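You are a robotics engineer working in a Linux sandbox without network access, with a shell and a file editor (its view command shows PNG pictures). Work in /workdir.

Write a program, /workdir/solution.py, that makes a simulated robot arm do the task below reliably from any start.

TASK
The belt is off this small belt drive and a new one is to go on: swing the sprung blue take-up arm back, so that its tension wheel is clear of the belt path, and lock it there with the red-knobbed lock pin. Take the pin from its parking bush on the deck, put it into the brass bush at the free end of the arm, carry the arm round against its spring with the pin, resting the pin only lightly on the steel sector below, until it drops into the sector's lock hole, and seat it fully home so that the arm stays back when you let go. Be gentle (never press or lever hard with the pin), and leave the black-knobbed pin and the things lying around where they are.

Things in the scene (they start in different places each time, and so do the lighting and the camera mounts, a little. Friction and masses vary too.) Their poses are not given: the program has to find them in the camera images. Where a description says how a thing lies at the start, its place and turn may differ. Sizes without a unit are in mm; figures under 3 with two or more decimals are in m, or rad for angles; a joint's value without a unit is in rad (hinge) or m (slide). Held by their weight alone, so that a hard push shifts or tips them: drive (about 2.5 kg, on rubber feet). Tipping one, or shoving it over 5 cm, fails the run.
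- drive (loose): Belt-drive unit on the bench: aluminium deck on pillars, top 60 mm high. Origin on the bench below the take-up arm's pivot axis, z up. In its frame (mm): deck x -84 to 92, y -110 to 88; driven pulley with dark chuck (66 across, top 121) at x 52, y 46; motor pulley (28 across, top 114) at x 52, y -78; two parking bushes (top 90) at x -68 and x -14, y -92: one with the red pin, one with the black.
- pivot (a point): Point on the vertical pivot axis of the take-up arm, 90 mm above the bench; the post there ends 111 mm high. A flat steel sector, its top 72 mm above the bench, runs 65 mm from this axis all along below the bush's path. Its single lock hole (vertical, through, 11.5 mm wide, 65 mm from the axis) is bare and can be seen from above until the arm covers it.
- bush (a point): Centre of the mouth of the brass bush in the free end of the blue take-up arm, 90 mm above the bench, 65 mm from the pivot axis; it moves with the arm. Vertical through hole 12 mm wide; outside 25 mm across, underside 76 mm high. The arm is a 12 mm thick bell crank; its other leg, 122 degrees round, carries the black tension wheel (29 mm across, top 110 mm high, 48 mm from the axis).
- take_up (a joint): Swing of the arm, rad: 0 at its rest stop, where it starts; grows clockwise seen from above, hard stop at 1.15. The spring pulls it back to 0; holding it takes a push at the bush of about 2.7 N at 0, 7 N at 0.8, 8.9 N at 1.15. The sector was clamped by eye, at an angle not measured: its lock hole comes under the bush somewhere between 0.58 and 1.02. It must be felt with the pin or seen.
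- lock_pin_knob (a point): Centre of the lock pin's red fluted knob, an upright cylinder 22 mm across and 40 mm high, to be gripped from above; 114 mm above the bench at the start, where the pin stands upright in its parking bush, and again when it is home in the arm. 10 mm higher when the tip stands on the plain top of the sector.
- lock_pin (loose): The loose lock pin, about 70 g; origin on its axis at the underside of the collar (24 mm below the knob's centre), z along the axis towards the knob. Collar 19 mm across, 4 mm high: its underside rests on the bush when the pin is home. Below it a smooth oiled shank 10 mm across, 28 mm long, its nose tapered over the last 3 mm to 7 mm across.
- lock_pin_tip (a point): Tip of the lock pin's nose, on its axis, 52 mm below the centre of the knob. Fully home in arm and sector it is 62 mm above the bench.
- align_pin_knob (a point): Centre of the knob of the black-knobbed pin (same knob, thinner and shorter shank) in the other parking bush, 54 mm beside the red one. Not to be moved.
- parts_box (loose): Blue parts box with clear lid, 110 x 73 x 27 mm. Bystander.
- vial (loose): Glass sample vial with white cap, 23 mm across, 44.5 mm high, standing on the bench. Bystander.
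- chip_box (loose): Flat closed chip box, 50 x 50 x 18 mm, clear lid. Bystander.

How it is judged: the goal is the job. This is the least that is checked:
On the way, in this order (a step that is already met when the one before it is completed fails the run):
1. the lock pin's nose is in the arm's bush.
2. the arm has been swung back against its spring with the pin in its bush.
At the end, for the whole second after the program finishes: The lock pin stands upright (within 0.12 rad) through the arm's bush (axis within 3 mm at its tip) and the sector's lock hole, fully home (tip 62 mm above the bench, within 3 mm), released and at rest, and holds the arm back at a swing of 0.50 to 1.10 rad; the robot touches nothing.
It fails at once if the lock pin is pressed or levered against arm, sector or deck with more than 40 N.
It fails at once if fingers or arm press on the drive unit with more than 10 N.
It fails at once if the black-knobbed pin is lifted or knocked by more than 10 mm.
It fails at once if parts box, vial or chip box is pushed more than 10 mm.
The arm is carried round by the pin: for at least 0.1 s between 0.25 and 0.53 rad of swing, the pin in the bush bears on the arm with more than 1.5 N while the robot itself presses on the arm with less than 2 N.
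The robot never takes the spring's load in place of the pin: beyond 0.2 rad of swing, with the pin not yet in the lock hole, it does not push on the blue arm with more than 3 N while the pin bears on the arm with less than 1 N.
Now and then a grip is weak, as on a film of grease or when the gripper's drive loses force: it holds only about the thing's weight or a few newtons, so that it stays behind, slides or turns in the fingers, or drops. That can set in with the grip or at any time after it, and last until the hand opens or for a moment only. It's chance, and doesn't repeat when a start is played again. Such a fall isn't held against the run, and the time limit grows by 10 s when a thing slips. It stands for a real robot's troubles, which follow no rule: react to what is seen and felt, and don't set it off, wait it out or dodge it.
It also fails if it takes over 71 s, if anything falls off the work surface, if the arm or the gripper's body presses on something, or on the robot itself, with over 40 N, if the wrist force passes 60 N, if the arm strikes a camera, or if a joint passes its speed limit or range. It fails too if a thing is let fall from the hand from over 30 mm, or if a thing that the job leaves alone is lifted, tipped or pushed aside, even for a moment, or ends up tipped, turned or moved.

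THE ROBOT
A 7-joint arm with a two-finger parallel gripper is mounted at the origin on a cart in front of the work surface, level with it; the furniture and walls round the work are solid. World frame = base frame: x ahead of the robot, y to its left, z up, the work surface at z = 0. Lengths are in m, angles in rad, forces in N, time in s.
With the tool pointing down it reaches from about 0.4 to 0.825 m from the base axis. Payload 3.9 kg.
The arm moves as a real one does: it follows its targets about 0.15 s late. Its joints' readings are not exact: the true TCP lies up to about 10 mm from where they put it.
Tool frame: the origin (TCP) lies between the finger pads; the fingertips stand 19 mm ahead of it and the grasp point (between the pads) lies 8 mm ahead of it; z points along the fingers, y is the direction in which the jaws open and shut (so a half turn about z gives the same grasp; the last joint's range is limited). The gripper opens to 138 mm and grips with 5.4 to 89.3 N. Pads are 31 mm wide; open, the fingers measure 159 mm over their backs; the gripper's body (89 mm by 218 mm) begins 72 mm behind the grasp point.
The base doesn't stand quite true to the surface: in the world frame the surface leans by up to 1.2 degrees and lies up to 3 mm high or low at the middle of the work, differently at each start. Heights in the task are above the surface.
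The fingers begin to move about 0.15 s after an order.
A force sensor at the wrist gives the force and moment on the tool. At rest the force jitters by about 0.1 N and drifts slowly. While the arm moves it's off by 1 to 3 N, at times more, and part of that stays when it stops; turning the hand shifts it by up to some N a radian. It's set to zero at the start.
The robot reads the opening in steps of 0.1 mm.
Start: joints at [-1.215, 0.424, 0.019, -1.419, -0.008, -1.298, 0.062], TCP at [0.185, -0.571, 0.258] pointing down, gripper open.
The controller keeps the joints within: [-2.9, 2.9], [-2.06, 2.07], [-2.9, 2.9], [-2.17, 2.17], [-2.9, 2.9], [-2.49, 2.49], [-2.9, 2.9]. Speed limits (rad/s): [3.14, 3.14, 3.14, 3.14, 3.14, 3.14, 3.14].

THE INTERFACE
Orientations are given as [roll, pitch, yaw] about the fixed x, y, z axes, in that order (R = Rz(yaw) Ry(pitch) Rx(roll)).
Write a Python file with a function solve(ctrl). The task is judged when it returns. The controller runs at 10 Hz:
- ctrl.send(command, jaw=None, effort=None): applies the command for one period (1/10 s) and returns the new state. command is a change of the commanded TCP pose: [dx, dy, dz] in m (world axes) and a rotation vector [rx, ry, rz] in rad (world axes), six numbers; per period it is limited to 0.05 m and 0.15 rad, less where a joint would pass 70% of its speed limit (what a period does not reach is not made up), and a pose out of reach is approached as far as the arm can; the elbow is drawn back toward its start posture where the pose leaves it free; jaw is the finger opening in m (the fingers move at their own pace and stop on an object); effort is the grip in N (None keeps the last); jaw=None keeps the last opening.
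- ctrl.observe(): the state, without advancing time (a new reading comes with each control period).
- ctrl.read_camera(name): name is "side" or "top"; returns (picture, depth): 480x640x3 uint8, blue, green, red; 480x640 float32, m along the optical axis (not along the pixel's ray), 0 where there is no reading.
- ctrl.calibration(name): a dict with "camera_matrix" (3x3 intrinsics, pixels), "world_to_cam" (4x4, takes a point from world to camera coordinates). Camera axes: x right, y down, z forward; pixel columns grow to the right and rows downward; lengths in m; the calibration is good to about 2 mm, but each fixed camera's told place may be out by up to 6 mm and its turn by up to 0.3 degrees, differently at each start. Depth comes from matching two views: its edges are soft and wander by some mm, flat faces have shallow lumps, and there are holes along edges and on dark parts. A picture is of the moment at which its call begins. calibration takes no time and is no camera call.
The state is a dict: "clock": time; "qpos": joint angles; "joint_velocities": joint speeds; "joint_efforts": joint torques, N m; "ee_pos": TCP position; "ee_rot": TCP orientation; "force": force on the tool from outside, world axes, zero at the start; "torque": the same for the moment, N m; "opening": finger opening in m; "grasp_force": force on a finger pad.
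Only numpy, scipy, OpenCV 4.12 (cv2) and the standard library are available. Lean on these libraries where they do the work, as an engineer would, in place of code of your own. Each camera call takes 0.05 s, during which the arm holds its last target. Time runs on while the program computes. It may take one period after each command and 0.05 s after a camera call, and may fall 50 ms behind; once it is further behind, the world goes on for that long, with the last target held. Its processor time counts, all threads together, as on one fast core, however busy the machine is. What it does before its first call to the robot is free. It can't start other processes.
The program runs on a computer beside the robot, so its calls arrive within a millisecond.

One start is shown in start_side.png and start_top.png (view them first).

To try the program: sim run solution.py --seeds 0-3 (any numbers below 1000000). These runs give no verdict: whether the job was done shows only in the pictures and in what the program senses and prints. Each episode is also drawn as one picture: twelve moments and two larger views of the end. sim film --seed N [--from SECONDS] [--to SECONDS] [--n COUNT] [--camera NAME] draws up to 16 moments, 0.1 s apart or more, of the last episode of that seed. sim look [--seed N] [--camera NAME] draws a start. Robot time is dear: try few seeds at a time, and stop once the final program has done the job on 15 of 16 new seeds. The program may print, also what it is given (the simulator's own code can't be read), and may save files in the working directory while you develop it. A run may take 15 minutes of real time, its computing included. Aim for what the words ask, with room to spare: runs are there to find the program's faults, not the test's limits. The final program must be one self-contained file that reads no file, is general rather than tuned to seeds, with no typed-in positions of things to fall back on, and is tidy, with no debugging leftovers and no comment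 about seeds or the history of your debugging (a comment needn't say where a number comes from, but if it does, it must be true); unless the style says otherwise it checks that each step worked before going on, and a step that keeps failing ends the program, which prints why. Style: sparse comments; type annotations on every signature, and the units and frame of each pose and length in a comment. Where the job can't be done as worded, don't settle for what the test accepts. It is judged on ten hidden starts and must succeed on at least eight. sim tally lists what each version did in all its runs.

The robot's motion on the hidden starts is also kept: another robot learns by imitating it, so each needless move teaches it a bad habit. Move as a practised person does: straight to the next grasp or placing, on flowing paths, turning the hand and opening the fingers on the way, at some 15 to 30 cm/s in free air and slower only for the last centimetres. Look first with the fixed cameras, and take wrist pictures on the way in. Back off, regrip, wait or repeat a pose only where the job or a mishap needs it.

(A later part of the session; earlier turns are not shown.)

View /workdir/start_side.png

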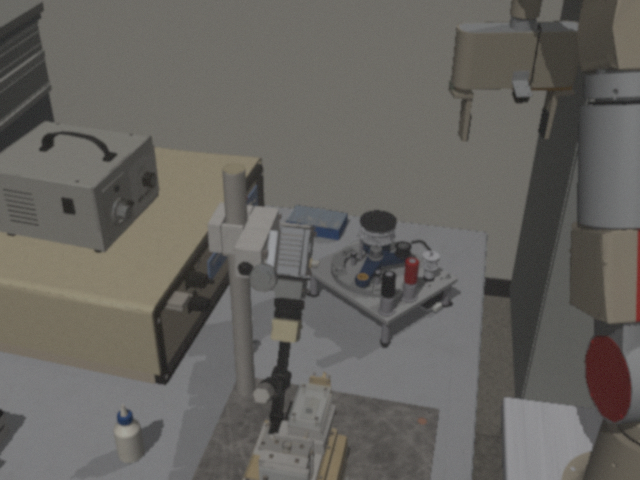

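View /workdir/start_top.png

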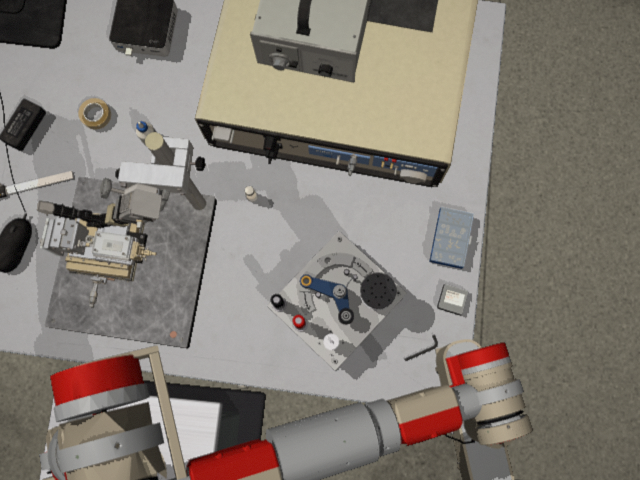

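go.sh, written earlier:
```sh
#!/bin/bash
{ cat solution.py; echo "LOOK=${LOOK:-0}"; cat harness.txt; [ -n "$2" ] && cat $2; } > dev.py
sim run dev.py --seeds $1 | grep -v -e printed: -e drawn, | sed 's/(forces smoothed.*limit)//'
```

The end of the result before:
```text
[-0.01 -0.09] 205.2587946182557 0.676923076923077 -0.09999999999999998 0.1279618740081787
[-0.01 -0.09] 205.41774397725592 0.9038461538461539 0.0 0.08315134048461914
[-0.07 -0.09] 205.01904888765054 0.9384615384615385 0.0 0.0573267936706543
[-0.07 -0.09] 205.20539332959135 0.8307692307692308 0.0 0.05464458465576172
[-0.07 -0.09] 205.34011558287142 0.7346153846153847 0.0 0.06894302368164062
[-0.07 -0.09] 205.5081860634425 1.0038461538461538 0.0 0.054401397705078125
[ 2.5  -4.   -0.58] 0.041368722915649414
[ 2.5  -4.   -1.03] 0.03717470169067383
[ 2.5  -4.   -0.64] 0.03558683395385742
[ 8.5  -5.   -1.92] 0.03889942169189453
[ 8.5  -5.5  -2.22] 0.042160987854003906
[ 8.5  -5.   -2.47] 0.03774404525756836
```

```bash
cd /workdir; LOOK=1 ./go.sh 2-3; cat $(ls -t data/log_* | head -2)
```

```text
seed 2: ran (14.98 s, 0.08 s of it while the program computed)
  peaks : {'wrist_N': 14.72, 'joint_speed': 0.34}
    drive [ 452.8 -315.8    1.5] yaw -119 park -68 rest 204.9 hole 0.942 cpu 0.069
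      choose_yaw 0.0 cpu 0.020
     handerr [2.6 3.9 0.7] cpu 0.032
     reach_pin      t 3.2 tip [-67.8 -91.7  64.9] sw -0.499 r 114.1 Fxy 1.0 Fz -1.1..0.9 op 56.1 
     grip_pin       t 3.7 tip [-68.0 -92.0  62.0] sw -0.499 r 114.4 Fxy 0.3 Fz -0.2..2.2 op 21.1 
     handerr [2.1 4.5 0.7] cpu 0.040
     carry_to_bush  t 5.6 tip [-59.5 -27.8  93.2] sw -0.002 r 65.7 Fxy 2.3 Fz -2.2..1.6 op 21.1 
     handerr [3.1 4.5 1.1] cpu 0.044
     insert         t 6.9 tip [-59.3 -27.9  74.3] sw -0.004 r 65.5 Fxy 1.7 Fz -0.2..5.4 op 21.1 
     swing_arm      t 10.9 tip [-56.5  32.8  74.8] sw 0.961 r 65.3 Fxy 7.9 Fz -1.8..12.2 op 21.1 
     seat           t 12.6 tip [-58.2  30.4  64.4] sw 0.916 r 65.7 Fxy 12.1 Fz -1.5..9.1 op 21.1 
    log 1826
seed 3: ran (15.67 s, 0.07 s of it while the program computed)
  peaks : {'wrist_N': 21.63, 'joint_speed': 0.42}
    drive [ 438.1 -369.9   -0.2] yaw -137 park -68 rest 205.4 hole 0.831 cpu 0.069
      choose_yaw 0.0 cpu 0.012
     handerr [8.1 4.9 1.1] cpu 0.033
     reach_pin      t 3.1 tip [-68.5 -92.1  62.7] sw -0.488 r 114.8 Fxy 0.9 Fz -1.8..1.2 op 56.1 
     grip_pin       t 3.6 tip [-68.0 -92.0  62.0] sw -0.491 r 114.4 Fxy 1.3 Fz -0.2..0.2 op 21.2 
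     handerr [8.1 5.4 1.4] cpu 0.048
     carry_to_bush  t 5.5 tip [-58.6 -28.6  93.3] sw -0.011 r 65.2 Fxy 2.0 Fz -2.2..1.6 op 21.2 
     handerr [9.0 4.9 2.8] cpu 0.036
     insert         t 7.3 tip [-59.6 -27.6  71.1] sw 0.010 r 65.7 Fxy 1.0 Fz 0.3..5.1 op 21.2 
     swing_arm      t 11.0 tip [-63.7  20.0  70.7] sw 0.747 r 66.8 Fxy 7.0 Fz 2.1..12.5 op 21.2 
     seat           t 13.4 tip [-63.5  22.2  61.0] sw 0.780 r 67.3 Fxy 9.4 Fz -0.3..21.6 op 21.2 
    log 8331
2 run
reach_pi 0.2 cmd [ 348.5 -108.6  203.2] tip [ 341.3 -107.6  199.1] sw -2.401 r 357.9 F [ 0.0  0.0 -0.2] op 137.6 g 0.0
reach_pi 0.3 cmd [ 343.4 -108.4  202.8] tip [ 341.3 -107.1  199.9] sw -2.403 r 357.7 F [-0.0  0.1 -0.8] op 131.7 g 0.0
reach_pi 0.4 cmd [ 335.2 -108.0  202.2] tip [ 342.2 -106.1  202.3] sw -2.406 r 358.2 F [0.1 0.0 0.2] op 108.1 g 0.0
reach_pi 0.5 cmd [ 324.1 -107.6  201.3] tip [ 339.6 -106.8  202.5] sw -2.402 r 356.0 F [0.1 0.1 0.4] op 81.3 g 0.0
reach_pi 0.6 cmd [ 310.4 -107.0  200.3] tip [ 332.4 -110.3  201.8] sw -2.386 r 350.2 F [ 0.0 -0.0 -0.3] op 60.2 g 0.0
reach_pi 0.7 cmd [ 294.4 -106.4  199.0] tip [ 319.9 -109.7  201.0] sw -2.377 r 338.2 F [-0.0  0.1 -0.1] op 56.5 g 0.0
reach_pi 0.8 cmd [ 276.2 -105.7  197.5] tip [ 303.9 -107.9  199.9] sw -2.366 r 322.5 F [-0.0  0.1  0.4] op 56.1 g 0.0
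reach_pi 0.9 cmd [ 256.2 -104.9  195.9] tip [ 286.6 -107.0  198.6] sw -2.350 r 305.9 F [ 0.0  0.0 -0.1] op 56.1 g 0.0
reach_pi 1.0 cmd [ 234.6 -104.0  194.0] tip [ 267.4 -106.0  197.2] sw -2.330 r 287.7 F [0.0 0.0 0.4] op 56.1 g 0.0
reach_pi 1.1 cmd [ 211.6 -103.1  191.9] tip [ 246.5 -104.9  195.5] sw -2.305 r 267.8 F [-0.0  0.0  0.7] op 56.1 g 0.0
reach_pi 1.2 cmd [ 187.5 -102.2  189.7] tip [ 224.0 -103.7  193.7] sw -2.273 r 246.9 F [-0.0  0.0  0.3] op 56.1 g 0.0
reach_pi 1.3 cmd [ 162.5 -101.2  187.3] tip [ 200.4 -102.4  191.6] sw -2.234 r 225.0 F [-0.0  0.0 -1.0] op 56.1 g 0.0
reach_pi 1.4 cmd [ 137.0 -100.1  184.7] tip [ 175.4 -101.0  189.4] sw -2.184 r 202.4 F [ 0.0 -0.0 -0.8] op 56.1 g 0.0
reach_pi 1.5 cmd [111.0 -99.1 181.8] tip [149.3 -99.5 186.9] sw -2.119 r 179.4 F [-0.0 -0.0 -1.1] op 56.1 g 0.0
reach_pi 1.6 cmd [ 85.0 -98.1 178.8] tip [122.0 -97.8 184.3] sw -2.031 r 156.4 F [-0.9  0.3 -0.4] op 56.1 g 0.0
reach_pi 1.7 cmd [ 59.2 -97.1 175.5] tip [ 98.2 -97.8 181.5] sw -1.923 r 138.6 F [ 0.1 -0.1 -0.1] op 56.1 g 0.0
reach_pi 1.8 cmd [ 33.7 -96.0 171.9] tip [ 72.0 -97.2 178.3] sw -1.774 r 120.9 F [ 0.0 -0.0 -0.5] op 56.1 g 0.0
reach_pi 1.9 cmd [  9.0 -95.1 168.0] tip [ 45.9 -95.9 174.9] sw -1.583 r 106.4 F [-0.0  0.0 -0.1] op 56.1 g 0.0
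reach_pi 2.0 cmd [-14.8 -94.1 163.6] tip [ 20.8 -94.9 171.0] sw -1.351 r 97.1 F [-0.1 -0.0 -0.1] op 56.1 g 0.0
reach_pi 2.1 cmd [-37.3 -93.2 158.3] tip [ -3.6 -93.8 166.8] sw -1.097 r 93.9 F [-0.1 -0.0 -0.1] op 56.1 g 0.0
reach_pi 2.2 cmd [-57.8 -92.4 151.4] tip [-26.9 -92.8 161.8] sw -0.853 r 96.7 F [-0.1  0.1 -0.5] op 56.1 g 0.0
reach_pi 2.3 cmd [-68.0 -92.0 136.4] tip [-48.2 -91.6 156.7] sw -0.652 r 103.5 F [-0.5 -0.0  0.6] op 56.1 g 0.0
reach_pi 2.4 cmd [-68.0 -92.0 118.1] tip [-61.7 -90.8 145.9] sw -0.539 r 109.8 F [-0.5 -0.0  0.5] op 56.1 g 0.0
reach_pi 2.5 cmd [-68.0 -92.0 102.0] tip [-66.8 -90.8 130.2] sw -0.502 r 112.8 F [0.0 0.0 0.1] op 56.1 g 0.0
reach_pi 2.7 cmd [-66.2 -89.3  90.3] tip [-67.4 -87.4 110.6] sw -0.479 r 110.4 F [-0.1 -0.2  0.9] op 56.1 g 0.0
reach_pi 2.8 cmd [-66.9 -90.2  80.1] tip [-67.7 -87.0  98.3] sw -0.475 r 110.2 F [ 0.0  0.1 -0.9] op 56.1 g 0.0
reach_pi 2.9 cmd [-67.4 -91.0  72.2] tip [-67.5 -89.0  86.3] sw -0.487 r 111.7 F [ 0.0 -0.0 -0.6] op 56.1 g 0.0
reach_pi 3.0 cmd [-67.7 -91.6  66.5] tip [-67.3 -90.7  76.6] sw -0.498 r 112.9 F [ 0.0 -0.1 -0.5] op 56.1 g 0.0
reach_pi 3.1 cmd [-67.9 -91.9  63.1] tip [-67.4 -91.2  69.6] sw -0.500 r 113.3 F [ 0.0  0.0 -0.3] op 56.1 g 0.0
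reach_pi 3.2 cmd [-68.0 -92.0  62.0] tip [-67.8 -91.7  64.9] sw -0.499 r 114.1 F [-0.0 -0.0 -0.0] op 56.1 g 0.0
grip_pin 3.3 cmd [-68.0 -92.0  62.0] tip [-68.1 -91.9  62.6] sw -0.498 r 114.3 F [-0.0 -0.0 -0.2] op 56.1 g 0.0
grip_pin 3.4 cmd [-68.0 -92.0  62.0] tip [-68.2 -91.8  61.9] sw -0.497 r 114.4 F [-0.0  0.0  0.4] op 50.1 g 0.0
grip_pin 3.5 cmd [-68.0 -92.0  62.0] tip [-68.2 -91.9  61.7] sw -0.498 r 114.5 F [0.0 0.0 0.4] op 26.6 g 0.0
grip_pin 3.6 cmd [-68.0 -92.0  62.0] tip [-68.2 -92.3  61.5] sw -0.499 r 114.8 F [-0.0 -0.3  1.5] op 21.8 g 7.9
grip_pin 3.7 cmd [-68.2 -92.4  62.0] tip [-68.2 -92.4  61.5] sw -0.500 r 114.9 F [ 0.0 -0.0  2.2] op 21.1 g 59.7
carry_to 3.8 cmd [-68.0 -92.0  64.1] tip [-68.0 -92.0  62.0] sw -0.499 r 114.4 F [0.4 0.2 1.6] op 21.1 g 59.7
carry_to 3.9 cmd [-68.0 -92.0  68.6] tip [-68.1 -92.0  62.0] sw -0.499 r 114.5 F [0.3 0.2 1.2] op 21.1 g 59.7
carry_to 4.0 cmd [-68.0 -92.0  75.6] tip [-68.2 -94.1  62.3] sw -0.509 r 116.2 F [ 0.3  2.3 -2.2] op 21.1 g 59.6
carry_to 4.1 cmd [-68.0 -92.0  84.5] tip [-68.1 -94.8  68.3] sw -0.513 r 116.8 F [ 0.0  0.5 -0.8] op 21.8 g 6.2
carry_to 4.2 cmd [-68.0 -92.0  95.1] tip [-68.1 -94.4  77.8] sw -0.511 r 116.4 F [ 0.0 -0.0 -0.7] op 21.1 g 60.0
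carry_to 4.3 cmd [-68.0 -91.9 106.7] tip [-68.3 -93.2  88.9] sw -0.504 r 115.6 F [ 0.0  0.1 -0.8] op 21.1 g 60.0
carry_to 4.4 cmd [-66.4 -80.8 111.0] tip [-68.2 -93.0 100.6] sw -0.503 r 115.3 F [-0.0  0.0  0.6] op 21.1 g 60.0
carry_to 4.5 cmd [-64.7 -68.4 111.9] tip [-68.2 -85.6 108.6] sw -0.463 r 109.4 F [-0.1 -0.3  0.2] op 21.1 g 60.0
carry_to 4.6 cmd [-63.0 -56.2 112.0] tip [-66.9 -72.3 113.1] sw -0.390 r 98.4 F [-0.0  0.1  0.3] op 21.1 g 60.0
carry_to 4.7 cmd [-61.4 -44.7 111.6] tip [-64.3 -61.3 113.3] sw -0.327 r 88.8 F [ 0.1 -0.0  0.4] op 21.1 g 60.0
carry_to 4.8 cmd [-59.9 -34.3 110.4] tip [-61.6 -49.9 112.4] sw -0.246 r 79.3 F [ 0.0  0.1 -0.2] op 21.1 g 60.0
carry_to 4.9 cmd [-59.0 -27.4 106.1] tip [-59.5 -39.1 110.7] sw -0.147 r 71.2 F [ 0.1  0.1 -0.2] op 21.1 g 60.0
carry_to 5.0 cmd [-59.0 -27.4  99.1] tip [-59.1 -29.4 106.8] sw -0.027 r 66.0 F [ 0.0  0.9 -1.7] op 21.1 g 60.0
carry_to 5.1 cmd [-59.0 -27.4  94.6] tip [-59.0 -28.3 101.4] sw -0.013 r 65.5 F [-0.0 -0.0 -1.1] op 21.1 g 60.0
carry_to 5.2 cmd [-59.0 -27.4  93.0] tip [-59.0 -27.0  97.9] sw 0.005 r 64.9 F [ 0.1 -0.2 -0.8] op 21.1 g 60.0
carry_to 5.3 cmd [-59.0 -27.4  93.0] tip [-59.2 -23.0  96.3] sw 0.064 r 63.5 F [-0.0  0.1 -0.6] op 21.1 g 60.0
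carry_to 5.4 cmd [-59.0 -27.4  93.0] tip [-59.2 -22.5  94.8] sw 0.072 r 63.3 F [-0.0  0.2 -0.2] op 21.1 g 60.0
carry_to 5.5 cmd [-59.0 -27.4  93.0] tip [-59.1 -25.2  93.8] sw 0.032 r 64.3 F [ 0.1 -0.0 -0.4] op 21.1 g 60.0
carry_to 5.6 cmd [-59.0 -27.4  93.0] tip [-59.5 -27.8  93.2] sw -0.002 r 65.7 F [ 0.0 -0.4 -0.1] op 21.1 g 60.0
insert   5.8 cmd [-59.0 -27.4  91.0] tip [-60.4 -27.3  92.6] sw 0.010 r 66.3 F [-0.1  0.4  0.4] op 21.1 g 60.0
insert   5.9 cmd [-59.0 -27.3  89.0] tip [-59.9 -27.4  91.2] sw 0.005 r 65.8 F [ 0.1  0.4 -0.1] op 21.1 g 60.0
insert   6.0 cmd [-59.0 -27.2  87.0] tip [-59.6 -27.6  89.3] sw 0.001 r 65.7 F [-0.0 -0.1  0.5] op 21.1 g 60.0
insert   6.1 cmd [-59.0 -27.2  85.0] tip [-59.5 -27.8  87.2] sw -0.003 r 65.7 F [ 0.0 -0.3 -0.2] op 21.1 g 60.0
insert   6.2 cmd [-59.0 -27.3  83.0] tip [-59.4 -27.8  85.2] sw -0.003 r 65.6 F [-0.0 -0.6 -0.0] op 21.1 g 60.0
insert   6.3 cmd [-59.0 -27.4  81.0] tip [-59.4 -27.9  83.2] sw -0.004 r 65.6 F [-0.1 -0.8 -0.1] op 21.1 g 60.0
insert   6.4 cmd [-59.0 -27.6  79.0] tip [-59.4 -27.9  81.2] sw -0.004 r 65.6 F [-0.1 -0.9 -0.1] op 21.1 g 60.0
insert   6.5 cmd [-59.0 -27.7  77.0] tip [-59.4 -27.9  79.2] sw -0.004 r 65.6 F [-0.1 -0.9  0.1] op 21.1 g 60.0
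insert   6.6 cmd [-59.0 -27.9  75.5] tip [-59.4 -27.9  77.3] sw -0.004 r 65.6 F [-0.1 -0.9 -0.1] op 21.1 g 60.0
insert   6.7 cmd [-59.0 -28.1  74.4] tip [-59.4 -27.9  75.7] sw -0.005 r 65.6 F [-0.1 -0.8 -0.2] op 21.1 g 60.0
insert   6.8 cmd [-59.0 -28.3  73.7] tip [-59.4 -27.9  74.5] sw -0.005 r 65.6 F [-0.0 -0.7 -0.2] op 21.1 g 60.0
insert   6.9 cmd [-59.1 -28.4  73.1] tip [-59.3 -27.9  74.3] sw -0.004 r 65.5 F [-0.3 -1.7  5.4] op 21.1 g 60.0
swing_ar 7.0 cmd [-59.6 -27.8  74.6] tip [-59.3 -27.8  74.3] sw -0.004 r 65.5 F [-0.3 -2.0  7.2] op 21.1 g 60.0
swing_ar 7.1 cmd [-60.4 -26.4  75.1] tip [-59.4 -27.9  74.3] sw -0.004 r 65.6 F [ 0.1 -1.8  6.7] op 21.1 g 60.0
swing_ar 7.2 cmd [-61.5 -24.3  75.5] tip [-59.5 -27.8  74.2] sw -0.003 r 65.7 F [ 0.6 -2.0 10.4] op 21.1 g 60.0
swing_ar 7.3 cmd [-62.6 -21.3  76.3] tip [-59.7 -27.8  74.1] sw -0.001 r 65.8 F [ 1.3 -2.5 12.2] op 21.1 g 60.0
swing_ar 7.4 cmd [-63.6 -18.2  77.3] tip [-59.6 -27.7  74.1] sw 0.001 r 65.7 F [ 0.7 -4.7 11.4] op 21.1 g 60.0
swing_ar 7.5 cmd [-64.7 -15.0  78.2] tip [-59.8 -27.2  74.2] sw 0.008 r 65.7 F [ 0.8 -6.6 10.1] op 21.1 g 60.0
swing_ar 7.6 cmd [-65.7 -11.9  78.9] tip [-60.7 -24.8  74.2] sw 0.047 r 65.5 F [ 0.3 -5.9  6.8] op 21.1 g 60.0
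swing_ar 7.7 cmd [-66.6  -8.6  79.3] tip [-61.9 -21.8  74.3] sw 0.096 r 65.6 F [ 0.6 -4.8  3.1] op 21.1 g 60.0
swing_ar 7.8 cmd [-67.2  -5.3  79.4] tip [-63.1 -18.1  74.5] sw 0.155 r 65.7 F [ 0.6 -3.9 -1.6] op 21.1 g 60.0
swing_ar 7.9 cmd [-67.5  -1.9  79.0] tip [-65.2 -12.4  75.5] sw 0.246 r 66.4 F [ 0.9 -4.0 -1.8] op 21.1 g 60.0
swing_ar 8.0 cmd [-67.4   1.4  78.6] tip [-66.1  -7.2  76.3] sw 0.326 r 66.5 F [ 1.4 -4.5 -1.6] op 21.1 g 60.0
swing_ar 8.1 cmd [-67.1   4.8  78.2] tip [-66.4  -2.7  76.7] sw 0.395 r 66.4 F [ 1.3 -5.0 -1.4] op 21.1 g 60.0
swing_ar 8.2 cmd [-66.5   8.1  77.8] tip [-66.2   1.2  76.7] sw 0.452 r 66.3 F [ 0.9 -5.4 -0.5] op 21.1 g 60.0
swing_ar 8.3 cmd [-65.8  11.4  77.5] tip [-66.1   4.6  76.7] sw 0.504 r 66.3 F [ 0.8 -5.7  0.6] op 21.1 g 60.0
swing_ar 8.4 cmd [-65.0  14.6  77.3] tip [-65.8   7.9  76.5] sw 0.555 r 66.2 F [ 0.6 -6.0  1.5] op 21.1 g 60.0
swing_ar 8.5 cmd [-63.9  17.8  77.2] tip [-65.3  11.0  76.3] sw 0.601 r 66.3 F [ 0.6 -6.3  1.7] op 21.1 g 60.0
swing_ar 8.6 cmd [-62.6  20.8  77.1] tip [-64.8  13.9  76.1] sw 0.646 r 66.3 F [ 0.7 -6.6  1.1] op 21.1 g 60.0
swing_ar 8.7 cmd [-61.2  23.6  77.0] tip [-64.1  16.7  75.9] sw 0.689 r 66.3 F [ 0.6 -6.9  1.8] op 21.1 g 60.0
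swing_ar 8.8 cmd [-59.9  25.4  76.9] tip [-63.4  19.2  75.8] sw 0.730 r 66.3 F [ 0.5 -7.2  1.7] op 21.1 g 60.0
swing_ar 8.9 cmd [-58.9  26.6  76.8] tip [-62.6  21.3  75.6] sw 0.762 r 66.2 F [-0.1 -7.2  2.0] op 21.1 g 60.0
swing_ar 9.0 cmd [-58.0  27.3  76.8] tip [-62.0  22.8  75.5] sw 0.787 r 66.0 F [-0.6 -7.3  2.1] op 21.1 g 60.0
swing_ar 9.1 cmd [-57.3  27.8  76.7] tip [-61.5  23.8  75.5] sw 0.804 r 65.9 F [-1.0 -7.2  2.0] op 21.1 g 60.0
swing_ar 9.2 cmd [-56.7  28.2  76.7] tip [-61.1  24.5  75.4] sw 0.817 r 65.9 F [-1.4 -7.2  1.9] op 21.1 g 60.0
swing_ar 9.3 cmd [-56.2  28.6  76.6] tip [-60.8  25.1  75.4] sw 0.826 r 65.8 F [-1.7 -7.1  2.0] op 21.1 g 60.0
swing_ar 9.4 cmd [-55.7  29.1  76.6] tip [-60.6  25.6  75.3] sw 0.835 r 65.8 F [-1.9 -7.0  2.3] op 21.1 g 60.0
swing_ar 9.5 cmd [-55.2  29.6  76.5] tip [-60.3  26.1  75.3] sw 0.844 r 65.7 F [-2.1 -7.0  2.2] op 21.1 g 60.0
swing_ar 9.6 cmd [-54.8  30.0  76.5] tip [-60.0  26.6  75.3] sw 0.853 r 65.7 F [-2.3 -7.0  2.2] op 21.1 g 60.0
swing_ar 9.7 cmd [-54.4  30.5  76.5] tip [-59.8  27.1  75.2] sw 0.861 r 65.6 F [-2.5 -7.0  2.4] op 21.1 g 60.0
swing_ar 9.8 cmd [-54.0  31.0  76.5] tip [-59.5  27.6  75.2] sw 0.869 r 65.6 F [-2.6 -7.0  2.3] op 21.1 g 60.0
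swing_ar 9.9 cmd [-53.5  31.5  76.4] tip [-59.2  28.1  75.2] sw 0.877 r 65.5 F [-2.7 -7.0  1.9] op 21.1 g 60.0
swing_ar 10.0 cmd [-53.1  31.9  76.4] tip [-59.0  28.6  75.1] sw 0.886 r 65.5 F [-2.8 -7.0  2.1] op 21.1 g 60.0
swing_ar 10.1 cmd [-52.7  32.4  76.3] tip [-58.7  29.0  75.1] sw 0.894 r 65.5 F [-2.9 -7.0  2.2] op 21.1 g 60.0
swing_ar 10.2 cmd [-52.3  32.9  76.3] tip [-58.4  29.5  75.1] sw 0.903 r 65.5 F [-3.0 -7.0  2.1] op 21.1 g 60.0
swing_ar 10.3 cmd [-51.9  33.4  76.3] tip [-58.1  30.0  75.0] sw 0.911 r 65.4 F [-3.1 -7.0  2.1] op 21.1 g 60.0
swing_ar 10.4 cmd [-51.5  33.8  76.2] tip [-57.9  30.5  75.0] sw 0.920 r 65.4 F [-3.2 -7.0  2.2] op 21.1 g 60.0
swing_ar 10.5 cmd [-51.1  34.3  76.2] tip [-57.6  31.0  74.9] sw 0.928 r 65.4 F [-3.3 -6.9  2.0] op 21.1 g 60.0
swing_ar 10.6 cmd [-50.7  34.8  76.1] tip [-57.3  31.4  74.9] sw 0.936 r 65.4 F [-3.4 -7.0  2.2] op 21.1 g 60.0
swing_ar 10.7 cmd [-50.3  35.2  76.1] tip [-57.0  31.9  74.8] sw 0.945 r 65.4 F [-3.5 -7.0  2.3] op 21.1 g 60.0
swing_ar 10.8 cmd [-49.9  35.7  76.1] tip [-56.8  32.4  74.8] sw 0.953 r 65.3 F [-3.6 -7.0  2.4] op 21.1 g 60.0
swing_ar 10.9 cmd [-49.4  36.1  76.1] tip [-56.5  32.8  74.8] sw 0.961 r 65.3 F [-3.7 -7.0  2.3] op 21.1 g 60.0
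seat     11.0 cmd [-49.4  36.1  75.1] tip [-56.2  33.3  74.7] sw 0.970 r 65.3 F [-3.8 -6.9  2.5] op 21.1 g 60.0
seat     11.1 cmd [-49.4  36.1  74.1] tip [-56.2  33.4  74.3] sw 0.972 r 65.4 F [-3.8 -6.5  2.7] op 21.1 g 60.0
seat     11.2 cmd [-49.4  36.1  73.1] tip [-56.2  33.3  73.7] sw 0.970 r 65.4 F [-3.9 -6.3  2.7] op 21.1 g 60.0
seat     11.3 cmd [-49.4  36.1  72.1] tip [-56.3  33.2  73.1] sw 0.968 r 65.4 F [-3.9 -6.2  3.1] op 21.1 g 60.0
seat     11.4 cmd [-49.4  36.1  71.1] tip [-56.3  33.2  72.4] sw 0.968 r 65.4 F [-4.0 -7.1  3.3] op 21.1 g 60.0
seat     11.5 cmd [-49.4  36.1  70.1] tip [-56.3  33.2  71.9] sw 0.968 r 65.4 F [-4.1 -8.1  4.7] op 21.1 g 60.1
seat     11.6 cmd [-49.4  36.1  69.1] tip [-56.4  33.2  71.4] sw 0.967 r 65.4 F [-4.3 -9.2  5.3] op 21.1 g 60.1
seat     11.7 cmd [-49.4  36.1  68.1] tip [-56.4  33.2  71.0] sw 0.966 r 65.4 F [ -4.4 -10.3   7.1] op 21.1 g 60.1
seat     11.8 cmd [-49.4  36.1  67.1] tip [-56.4  33.2  70.6] sw 0.967 r 65.5 F [ -4.5 -11.3   9.1] op 21.1 g 60.1
seat     11.9 cmd [-50.3  33.9  67.5] tip [-56.6  32.9  69.0] sw 0.961 r 65.5 F [ -4.4 -11.2   1.5] op 21.1 g 60.1
seat     12.0 cmd [-51.2  31.6  67.2] tip [-56.6  32.8  68.5] sw 0.960 r 65.4 F [ -4.8 -10.2   4.9] op 21.1 g 60.1
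< truncated lines 147-168 >
...op 56.5 g 0.0
reach_pi 0.8 cmd [240.5 -36.3 197.2] tip [268.1 -31.3 200.1] sw -2.582 r 269.9 F [ 0.6 -0.1 -0.8] op 56.1 g 0.0
reach_pi 0.9 cmd [219.4 -40.1 195.2] tip [249.5 -34.3 198.6] sw -2.562 r 251.8 F [ 0.5 -0.1 -0.6] op 56.1 g 0.0
reach_pi 1.0 cmd [196.7 -44.2 193.0] tip [228.6 -37.6 196.8] sw -2.535 r 231.7 F [ 0.6 -0.2 -0.5] op 56.1 g 0.0
reach_pi 1.1 cmd [172.8 -48.5 190.6] tip [205.6 -41.1 194.8] sw -2.501 r 209.7 F [ 0.6 -0.2 -1.0] op 56.1 g 0.0
reach_pi 1.2 cmd [147.9 -53.0 187.9] tip [180.4 -44.8 192.5] sw -2.455 r 185.9 F [ 0.1 -0.1 -0.7] op 56.1 g 0.0
reach_pi 1.3 cmd [122.2 -57.7 185.1] tip [156.4 -49.3 190.1] sw -2.393 r 164.0 F [ 0.6 -0.2  0.1] op 56.1 g 0.0
reach_pi 1.4 cmd [ 96.2 -62.4 181.9] tip [131.0 -53.8 187.4] sw -2.308 r 141.6 F [ 0.5 -0.2 -0.2] op 56.1 g 0.0
reach_pi 1.5 cmd [ 70.0 -67.1 178.6] tip [105.2 -58.5 184.4] sw -2.191 r 120.3 F [ 0.5 -0.2 -0.8] op 56.1 g 0.0
reach_pi 1.6 cmd [ 44.1 -71.8 174.9] tip [ 79.1 -63.2 181.2] sw -2.024 r 101.3 F [ 0.4 -0.2  0.4] op 56.1 g 0.0
reach_pi 1.7 cmd [ 18.6 -76.4 170.8] tip [ 54.0 -68.1 177.7] sw -1.797 r 86.9 F [ 0.5 -0.2  0.8] op 56.1 g 0.0
reach_pi 1.8 cmd [ -6.1 -80.8 166.3] tip [ 29.6 -73.1 173.9] sw -1.512 r 78.9 F [ 0.8 -0.2 -0.2] op 56.1 g 0.0
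reach_pi 1.9 cmd [-29.6 -85.1 161.1] tip [  4.1 -78.4 169.5] sw -1.180 r 78.5 F [ 0.4 -0.3 -1.0] op 56.1 g 0.0
reach_pi 2.0 cmd [-51.4 -89.0 154.5] tip [-19.6 -83.0 164.9] sw -0.896 r 85.3 F [ 0.5 -0.3  0.0] op 56.1 g 0.0
reach_pi 2.1 cmd [-68.0 -92.0 142.5] tip [-42.0 -86.6 160.6] sw -0.676 r 96.2 F [ 0.3 -0.3  0.9] op 56.1 g 0.0
reach_pi 2.2 cmd [-68.0 -92.0 122.9] tip [-59.9 -89.9 151.4] sw -0.540 r 108.0 F [-0.2 -0.5  1.2] op 56.1 g 0.0
reach_pi 2.3 cmd [-68.0 -92.0 105.5] tip [-66.4 -91.2 135.6] sw -0.498 r 112.8 F [ 0.4 -0.3 -0.4] op 56.1 g 0.0
reach_pi 2.5 cmd [-62.4 -88.6  93.0] tip [-59.8 -87.6 115.2] sw -0.528 r 106.1 F [ 0.8 -0.3  0.5] op 56.1 g 0.0
reach_pi 2.6 cmd [-64.4 -89.8  81.8] tip [-62.0 -86.9 101.8] sw -0.508 r 106.7 F [ 0.5 -0.2 -0.5] op 56.1 g 0.0
reach_pi 2.7 cmd [-66.0 -90.8  73.1] tip [-63.2 -88.8  88.7] sw -0.509 r 109.0 F [ 0.5 -0.2 -1.8] op 56.1 g 0.0
reach_pi 2.8 cmd [-67.1 -91.5  67.0] tip [-64.5 -90.5  78.1] sw -0.509 r 111.1 F [ 0.6 -0.3 -0.7] op 56.1 g 0.0
reach_pi 2.9 cmd [-67.8 -91.9  63.2] tip [-66.0 -91.1  70.3] sw -0.500 r 112.5 F [ 0.6 -0.2 -0.6] op 56.1 g 0.0
reach_pi 3.0 cmd [-68.0 -92.0  62.0] tip [-67.5 -91.8  65.2] sw -0.494 r 113.9 F [ 0.5 -0.2 -1.1] op 56.1 g 0.0
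reach_pi 3.1 cmd [-68.0 -92.0  62.0] tip [-68.5 -92.1  62.7] sw -0.488 r 114.8 F [ 0.5 -0.2 -0.3] op 56.1 g 0.0
grip_pin 3.2 cmd [-68.0 -92.0  62.0] tip [-69.3 -92.2  61.9] sw -0.483 r 115.3 F [ 0.6 -0.2 -0.2] op 56.1 g 0.0
grip_pin 3.3 cmd [-68.0 -92.0  62.0] tip [-69.9 -92.3  61.6] sw -0.479 r 115.8 F [ 0.0 -0.0  0.1] op 50.1 g 0.0
grip_pin 3.4 cmd [-68.0 -92.0  62.0] tip [-70.3 -92.4  61.5] sw -0.477 r 116.1 F [-0.1 -0.0 -0.2] op 26.6 g 0.0
grip_pin 3.5 cmd [-68.0 -92.0  62.0] tip [-69.7 -92.6  61.4] sw -0.482 r 115.9 F [-0.4 -0.6  0.2] op 22.0 g 7.8
grip_pin 3.6 cmd [-69.9 -92.9  62.0] tip [-69.7 -92.8  61.4] sw -0.484 r 116.1 F [-0.8 -1.0 -0.0] op 21.2 g 59.2
carry_to 3.7 cmd [-68.2 -92.1  64.2] tip [-68.3 -92.0  62.1] sw -0.489 r 114.6 F [ 0.0 -0.1 -0.8] op 21.2 g 59.2
carry_to 3.8 cmd [-68.2 -92.1  68.7] tip [-68.3 -92.1  62.2] sw -0.489 r 114.7 F [-0.1  0.1 -0.7] op 21.2 g 59.2
carry_to 3.9 cmd [-68.1 -92.1  75.7] tip [-67.8 -93.5  62.4] sw -0.500 r 115.5 F [-0.3  0.1 -2.2] op 21.2 g 59.2
carry_to 4.0 cmd [-68.1 -92.0  84.6] tip [-67.9 -93.8  68.1] sw -0.501 r 115.8 F [-0.8  1.9 -2.1] op 21.2 g 59.2
carry_to 4.1 cmd [-68.0 -92.0  95.1] tip [-68.0 -93.7  77.7] sw -0.500 r 115.7 F [-0.4  1.4 -1.6] op 21.2 g 59.2
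carry_to 4.2 cmd [-68.0 -91.9 106.7] tip [-68.0 -93.8  88.7] sw -0.500 r 115.9 F [-0.0  0.1 -0.6] op 21.2 g 59.2
carry_to 4.3 cmd [-66.4 -81.0 111.0] tip [-67.7 -95.4 100.1] sw -0.510 r 117.0 F [ 0.4 -1.6  1.6] op 21.2 g 59.2
carry_to 4.4 cmd [-64.6 -68.6 111.9] tip [-68.3 -86.2 108.2] sw -0.457 r 109.9 F [-0.2  0.0 -1.5] op 21.2 g 59.2
carry_to 4.5 cmd [-62.9 -56.5 112.0] tip [-66.3 -73.1 113.6] sw -0.390 r 98.7 F [-0.1  0.1 -0.5] op 21.2 g 59.2
carry_to 4.6 cmd [-61.2 -45.0 111.6] tip [-63.0 -61.6 113.8] sw -0.331 r 88.1 F [ 0.1 -0.2 -0.5] op 21.2 g 59.2
carry_to 4.7 cmd [-59.7 -34.7 110.4] tip [-60.4 -49.9 112.7] sw -0.247 r 78.3 F [ 0.1 -0.0 -0.7] op 21.2 g 59.2
carry_to 4.8 cmd [-58.7 -27.9 106.0] tip [-59.3 -39.1 110.8] sw -0.140 r 71.0 F [ 0.0  0.1 -0.4] op 21.2 g 59.2
carry_to 4.9 cmd [-58.7 -27.9  99.1] tip [-59.0 -29.9 106.9] sw -0.026 r 66.2 F [ 0.1  0.1 -0.9] op 21.2 g 59.2
carry_to 5.0 cmd [-58.7 -27.9  94.6] tip [-58.1 -28.7 101.4] sw -0.015 r 64.8 F [ 0.1  0.0 -1.6] op 21.2 g 59.2
carry_to 5.1 cmd [-58.7 -27.9  93.0] tip [-58.7 -27.6  97.8] sw 0.004 r 64.9 F [ 0.1 -0.2 -0.9] op 21.2 g 59.2
carry_to 5.2 cmd [-58.7 -27.9  93.0] tip [-60.7 -23.7  96.2] sw 0.071 r 65.1 F [-0.1  0.1 -1.2] op 21.2 g 59.2
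carry_to 5.3 cmd [-58.7 -27.9  93.0] tip [-60.6 -23.4  94.9] sw 0.075 r 64.9 F [-0.1 -0.0 -0.3] op 21.2 g 59.2
carry_to 5.4 cmd [-58.7 -27.9  93.0] tip [-59.5 -26.2  93.9] sw 0.028 r 65.0 F [ 0.0 -0.0 -0.8] op 21.2 g 59.2
carry_to 5.5 cmd [-58.7 -27.9  93.0] tip [-58.6 -28.6  93.3] sw -0.011 r 65.2 F [ 0.1 -0.1 -1.2] op 21.2 g 59.2
insert   5.7 cmd [-58.7 -27.9  91.0] tip [-59.2 -28.1  92.8] sw -0.000 r 65.5 F [-0.1  0.1  0.8] op 21.2 g 59.2
insert   5.8 cmd [-58.7 -27.9  89.0] tip [-59.1 -28.1  91.3] sw -0.000 r 65.4 F [-0.1  0.1  0.8] op 21.2 g 59.2
insert   5.9 cmd [-58.8 -27.8  87.0] tip [-59.0 -28.1  89.3] sw -0.001 r 65.4 F [-0.1  0.1  0.3] op 21.2 g 59.2
insert   6.0 cmd [-58.8 -27.8  85.0] tip [-59.0 -28.0  87.3] sw -0.000 r 65.3 F [-0.1  0.1  0.5] op 21.2 g 59.2
insert   6.1 cmd [-58.8 -27.8  83.0] tip [-59.3 -27.8  85.4] sw 0.004 r 65.5 F [-0.6  0.1  0.8] op 21.2 g 59.2
insert   6.2 cmd [-58.9 -27.8  81.0] tip [-59.3 -27.8  83.4] sw 0.005 r 65.5 F [-0.7  0.1  1.1] op 21.2 g 59.2
insert   6.3 cmd [-59.1 -27.8  79.0] tip [-59.4 -27.8  81.4] sw 0.006 r 65.6 F [-0.7  0.1  0.8] op 21.2 g 59.2
insert   6.4 cmd [-59.2 -27.7  77.0] tip [-59.4 -27.8  79.4] sw 0.006 r 65.6 F [-0.8  0.1  0.6] op 21.2 g 59.2
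insert   6.5 cmd [-59.4 -27.7  75.5] tip [-59.4 -27.8  77.4] sw 0.006 r 65.6 F [-0.8  0.1  0.8] op 21.2 g 59.2
insert   6.6 cmd [-59.5 -27.7  74.5] tip [-59.4 -27.8  75.7] sw 0.006 r 65.6 F [-0.7  0.1  1.0] op 21.2 g 59.2
insert   6.7 cmd [-59.7 -27.7  73.7] tip [-59.4 -27.7  74.5] sw 0.007 r 65.6 F [-0.6  0.1  1.1] op 21.2 g 59.2
insert   6.8 cmd [-59.8 -27.7  73.1] tip [-59.5 -27.7  73.6] sw 0.008 r 65.6 F [-0.5  0.1  0.9] op 21.2 g 59.2
insert   6.9 cmd [-59.9 -27.7  72.5] tip [-59.5 -27.7  72.9] sw 0.008 r 65.6 F [-0.4  0.0  0.5] op 21.2 g 59.2
insert   7.0 cmd [-60.0 -27.7  71.9] tip [-59.5 -27.7  72.3] sw 0.008 r 65.6 F [-0.3  0.1  0.5] op 21.2 g 59.2
insert   7.1 cmd [-60.0 -27.7  71.3] tip [-59.5 -27.6  71.7] sw 0.009 r 65.6 F [-0.2  0.1  0.8] op 21.2 g 59.2
insert   7.2 cmd [-60.1 -27.6  70.7] tip [-59.6 -27.6  71.2] sw 0.009 r 65.7 F [-0.1 -0.3  2.1] op 21.2 g 59.3
insert   7.3 cmd [-60.1 -27.7  70.1] tip [-59.6 -27.6  71.1] sw 0.010 r 65.7 F [ 0.1 -1.0  5.1] op 21.2 g 59.3
swing_ar 7.4 cmd [-60.5 -27.0  71.4] tip [-59.7 -27.5  71.0] sw 0.011 r 65.7 F [ 0.2 -1.5  7.4] op 21.2 g 59.3
swing_ar 7.5 cmd [-61.2 -25.6  71.9] tip [-59.7 -27.5  71.0] sw 0.011 r 65.7 F [ 0.2 -1.7  8.1] op 21.2 g 59.3
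swing_ar 7.6 cmd [-62.1 -23.4  72.4] tip [-59.7 -27.5  70.9] sw 0.011 r 65.7 F [ 0.6 -1.5 12.0] op 21.2 g 59.3
swing_ar 7.7 cmd [-63.2 -20.4  73.4] tip [-59.9 -27.5  70.8] sw 0.014 r 65.9 F [ 1.6 -2.3 12.5] op 21.2 g 59.3
swing_ar 7.8 cmd [-64.1 -17.2  74.4] tip [-60.3 -27.1  70.9] sw 0.021 r 66.1 F [ 1.7 -4.1 11.2] op 21.2 g 59.4
swing_ar 7.9 cmd [-64.9 -14.0  75.2] tip [-60.8 -26.6  70.9] sw 0.031 r 66.3 F [ 2.4 -6.2 10.8] op 21.2 g 59.4
swing_ar 8.0 cmd [-65.5 -10.7  76.1] tip [-62.1 -23.9  71.0] sw 0.076 r 66.5 F [ 1.8 -5.2  7.1] op 21.2 g 59.4
swing_ar 8.1 cmd [-66.0  -7.4  76.5] tip [-63.4 -21.1  71.1] sw 0.123 r 66.8 F [ 1.5 -4.5  4.4] op 21.2 g 59.4
swing_ar 8.2 cmd [-66.3  -4.1  76.7] tip [-64.6 -18.2  71.1] sw 0.169 r 67.1 F [ 1.6 -4.1  2.3] op 21.2 g 59.4
swing_ar 8.3 cmd [-66.4  -0.8  76.7] tip [-65.3 -15.3  71.1] sw 0.214 r 67.0 F [ 1.4 -4.3  2.5] op 21.2 g 59.4
swing_ar 8.4 cmd [-66.3   2.5  76.7] tip [-65.8 -12.3  71.1] sw 0.259 r 67.0 F [ 0.9 -4.7  2.8] op 21.2 g 59.4
swing_ar 8.5 cmd [-66.0   5.8  76.7] tip [-66.3  -9.3  71.1] sw 0.304 r 66.9 F [ 0.5 -5.1  2.9] op 21.2 g 59.4
swing_ar 8.6 cmd [-65.7   9.1  76.8] tip [-66.6  -6.3  71.0] sw 0.349 r 66.9 F [ 0.2 -5.5  2.8] op 21.2 g 59.4
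swing_ar 8.7 cmd [-65.2  12.4  76.8] tip [-66.8  -3.3  71.0] sw 0.395 r 66.8 F [-0.1 -5.8  3.5] op 21.2 g 59.4
swing_ar 8.8 cmd [-64.6  15.7  76.9] tip [-66.8  -0.2  71.0] sw 0.440 r 66.8 F [-0.5 -6.1  3.3] op 21.2 g 59.4
swing_ar 8.9 cmd [-64.1  18.0  77.0] tip [-66.7   2.8  70.9] sw 0.485 r 66.7 F [-0.8 -6.3  3.1] op 21.2 g 59.4
swing_ar 9.0 cmd [-63.8  19.6  77.0] tip [-66.5   5.2  70.9] sw 0.522 r 66.7 F [-1.1 -6.4  3.0] op 21.2 g 59.4
swing_ar 9.1 cmd [-63.5  20.8  77.1] tip [-66.3   7.0  70.9] sw 0.549 r 66.7 F [-1.2 -6.5  3.1] op 21.2 g 59.4
swing_ar 9.2 cmd [-63.3  21.6  77.1] tip [-66.2   8.3  70.9] sw 0.569 r 66.7 F [-1.3 -6.6  3.2] op 21.2 g 59.4
swing_ar 9.3 cmd [-63.2  22.3  77.2] tip [-66.1   9.3  70.9] sw 0.583 r 66.7 F [-1.3 -6.6  3.0] op 21.2 g 59.4
swing_ar 9.4 cmd [-63.1  22.9  77.2] tip [-66.0  10.0  70.9] sw 0.594 r 66.7 F [-1.3 -6.5  2.5] op 21.2 g 59.4
swing_ar 9.5 cmd [-62.9  23.6  77.3] tip [-65.9  10.6  70.9] sw 0.603 r 66.8 F [-1.4 -6.6  2.6] op 21.2 g 59.4
swing_ar 9.6 cmd [-62.7  24.2  77.3] tip [-65.8  11.2  70.9] sw 0.613 r 66.8 F [-1.4 -6.6  2.8] op 21.2 g 59.4
swing_ar 9.7 cmd [-62.5  24.9  77.3] tip [-65.7  11.8  70.9] sw 0.622 r 66.8 F [-1.5 -6.7  2.7] op 21.2 g 59.4
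swing_ar 9.8 cmd [-62.3  25.5  77.3] tip [-65.6  12.4  70.9] sw 0.631 r 66.8 F [-1.5 -6.7  2.9] op 21.2 g 59.4
swing_ar 9.9 cmd [-62.1  26.2  77.4] tip [-65.5  13.0  70.9] sw 0.640 r 66.8 F [-1.5 -6.7  2.5] op 21.2 g 59.4
swing_ar 10.0 cmd [-61.9  26.8  77.4] tip [-65.3  13.6  70.9] sw 0.649 r 66.8 F [-1.6 -6.8  2.6] op 21.2 g 59.4
swing_ar 10.1 cmd [-61.6  27.4  77.4] tip [-65.2  14.2  70.9] sw 0.658 r 66.8 F [-1.7 -6.8  2.5] op 21.2 g 59.4
swing_ar 10.2 cmd [-61.4  28.1  77.4] tip [-65.1  14.8  70.9] sw 0.667 r 66.8 F [-1.7 -6.8  2.6] op 21.2 g 59.4
swing_ar 10.3 cmd [-61.1  28.7  77.4] tip [-64.9  15.4  70.9] sw 0.677 r 66.7 F [-1.8 -6.8  2.5] op 21.2 g 59.4
swing_ar 10.4 cmd [-60.9  29.3  77.4] tip [-64.8  16.1  70.9] sw 0.687 r 66.8 F [-1.8 -6.8  2.1] op 21.2 g 59.4
swing_ar 10.5 cmd [-60.6  29.9  77.3] tip [-64.6  16.7  70.9] sw 0.697 r 66.7 F [-1.9 -6.7  2.2] op 21.2 g 59.4
swing_ar 10.6 cmd [-60.4  30.6  77.3] tip [-64.4  17.4  70.8] sw 0.707 r 66.7 F [-2.0 -6.7  2.2] op 21.2 g 59.4
swing_ar 10.7 cmd [-60.1  31.2  77.3] tip [-64.3  18.0  70.8] sw 0.717 r 66.7 F [-2.1 -6.6  2.1] op 21.2 g 59.4
swing_ar 10.8 cmd [-59.8  31.8  77.2] tip [-64.1  18.7  70.8] sw 0.727 r 66.8 F [-2.1 -6.6  2.1] op 21.2 g 59.4
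swing_ar 10.9 cmd [-59.5  32.4  77.2] tip [-63.9  19.3  70.8] sw 0.737 r 66.8 F [-2.2 -6.6  2.3] op 21.2 g 59.4
swing_ar 11.0 cmd [-59.2  33.0  77.2] tip [-63.7  20.0  70.7] sw 0.747 r 66.8 F [-2.3 -6.6  2.3] op 21.2 g 59.4
seat     11.1 cmd [-59.2  33.0  76.2] tip [-63.5  20.6  70.7] sw 0.757 r 66.8 F [-2.3 -6.6  2.7] op 21.2 g 59.4
seat     11.2 cmd [-59.2  33.0  75.2] tip [-63.5  20.9  70.5] sw 0.761 r 66.8 F [-2.5 -6.6  4.5] op 21.2 g 59.4
seat     11.3 cmd [-59.2  33.0  74.2] tip [-63.5  20.9  70.2] sw 0.762 r 66.8 F [-2.6 -6.7  6.1] op 21.2 g 59.4
seat     11.4 cmd [-59.2  33.0  73.2] tip [-63.5  20.9  70.0] sw 0.762 r 66.8 F [-2.6 -6.8  8.0] op 21.2 g 59.4
seat     11.5 cmd [-59.2  33.0  72.2] tip [-63.3  21.6  69.3] sw 0.771 r 66.9 F [-2.2 -5.3  3.4] op 21.2 g 59.4
seat     11.6 cmd [-59.2  33.0  71.2] tip [-63.2  22.2  68.2] sw 0.782 r 67.0 F [-2.0 -5.8  4.0] op 21.2 g 59.4
seat     11.7 cmd [-59.2  33.0  70.2] tip [-63.1  22.6  67.5] sw 0.787 r 67.0 F [-1.9 -6.1  3.8] op 21.2 g 59.4
seat     11.8 cmd [-59.2  33.0  69.2] tip [-63.1  22.8  66.7] sw 0.791 r 67.1 F [-1.7 -6.4  3.1] op 21.2 g 59.4
seat     11.9 cmd [-59.2  33.0  68.2] tip [-63.0  23.1  66.0] sw 0.795 r 67.1 F [-1.5 -6.7  3.0] op 21.2 g 59.4
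seat     12.0 cmd [-59.2  33.0  67.2] tip [-62.8  23.7  65.3] sw 0.805 r 67.1 F [-1.4 -6.8  3.3] op 21.2 g 59.4
seat     12.1 cmd [-59.2  33.0  66.2] tip [-62.7  24.2  64.7] sw 0.812 r 67.2 F [-1.1 -6.9  3.1] op 21.2 g 59.4
seat     12.2 cmd [-59.2  33.0  65.2] tip [-62.7  24.4  64.0] sw 0.814 r 67.3 F [-1.1 -7.6  3.3] op 21.2 g 59.4
seat     12.3 cmd [-59.2  33.0  64.2] tip [-62.8  24.4  63.3] sw 0.814 r 67.3 F [-0.7 -8.3  4.3] op 21.2 g 59.4
seat     12.4 cmd [-59.2  33.0  63.2] tip [-62.8  24.3  62.0] sw 0.813 r 67.4 F [-0.7 -7.6  3.4] op 21.2 g 59.4
seat     12.5 cmd [-59.2  33.0  62.2] tip [-62.8  24.3  61.1] sw 0.812 r 67.4 F [-0.7 -7.7  3.8] op 21.2 g 59.4
seat     12.6 cmd [-59.2  33.0  61.2] tip [-62.8  24.3  60.8] sw 0.813 r 67.4 F [-0.9 -8.9  8.4] op 21.2 g 59.4
seat     12.7 cmd [-59.4  31.3  61.5] tip [-62.8  24.4  60.7] sw 0.813 r 67.4 F [-1.0 -9.4 11.5] op 21.2 g 59.5
seat     12.8 cmd [-59.6  29.4  62.2] tip [-62.8  24.4  60.5] sw 0.813 r 67.4 F [-1.4 -9.2 16.8] op 21.2 g 59.5
seat     12.9 cmd [-59.9  27.5  63.4] tip [-62.8  24.3  60.3] sw 0.813 r 67.4 F [-1.9 -8.4 21.6] op 21.2 g 59.5
seat     13.0 cmd [-60.3  25.9  65.0] tip [-62.9  24.1  60.4] sw 0.810 r 67.4 F [-1.4 -5.9 16.7] op 21.2 g 59.4
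seat     13.1 cmd [-60.6  24.7  66.2] tip [-63.4  22.7  60.6] sw 0.787 r 67.3 F [-1.6 -4.7 13.0] op 21.2 g 59.3
seat     13.2 cmd [-60.9  23.7  67.0] tip [-63.5  22.4  60.7] sw 0.783 r 67.4 F [-0.8 -2.1  7.9] op 21.2 g 59.3
seat     13.3 cmd [-61.0  23.3  67.3] tip [-63.6  22.3  60.8] sw 0.781 r 67.4 F [-0.7 -0.4  4.6] op 21.2 g 59.2
seat     13.4 cmd [-61.2  23.3  67.2] tip [-63.5  22.2  61.0] sw 0.780 r 67.3 F [-0.6  0.3 -0.3] op 21.2 g 59.2
         13.5 cmd [-61.2  23.3  67.2] tip [-63.4  22.2  61.3] sw 0.780 r 67.2 F [-0.4  0.4 -4.2] op 21.2 g 59.2
         13.6 cmd [-61.2  23.3  67.2] tip [-62.9  21.4  63.5] sw 0.772 r 66.5 F [-0.2 -0.5  0.4] op 27.0 g 0.3
         13.7 cmd [-61.2  23.3  67.2] tip [-62.8  23.8  65.4] sw 0.806 r 67.2 F [-0.2  0.2  1.2] op 49.0 g 0.0
         13.8 cmd [-61.2  23.3  71.7] tip [-62.1  23.7  66.4] sw 0.808 r 66.4 F [-0.0  0.2  1.3] op 55.2 g 0.0
         13.9 cmd [-61.2  23.3  82.8] tip [-61.2  21.2  68.7] sw 0.776 r 64.8 F [-0.1  0.2  0.3] op 55.9 g 0.0
         14.0 cmd [-61.2  23.3  97.2] tip [-60.1  17.2  76.5] sw 0.722 r 62.5 F [ 0.1 -0.7  0.2] op 55.9 g 0.0
         14.1 cmd [-61.2  23.3 111.7] tip [-60.9  20.6  90.3] sw 0.770 r 64.3 F [-0.2  0.2  1.2] op 56.1 g 0.0
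         14.2 cmd [-61.2  23.3 122.8] tip [-61.4  22.5 105.1] sw 0.795 r 65.4 F [-0.1  0.1  1.5] op 56.1 g 0.0
         14.3 cmd [-61.2  23.3 127.2] tip [-61.6  23.0 117.2] sw 0.801 r 65.7 F [-0.1  0.1  1.8] op 56.1 g 0.0
```

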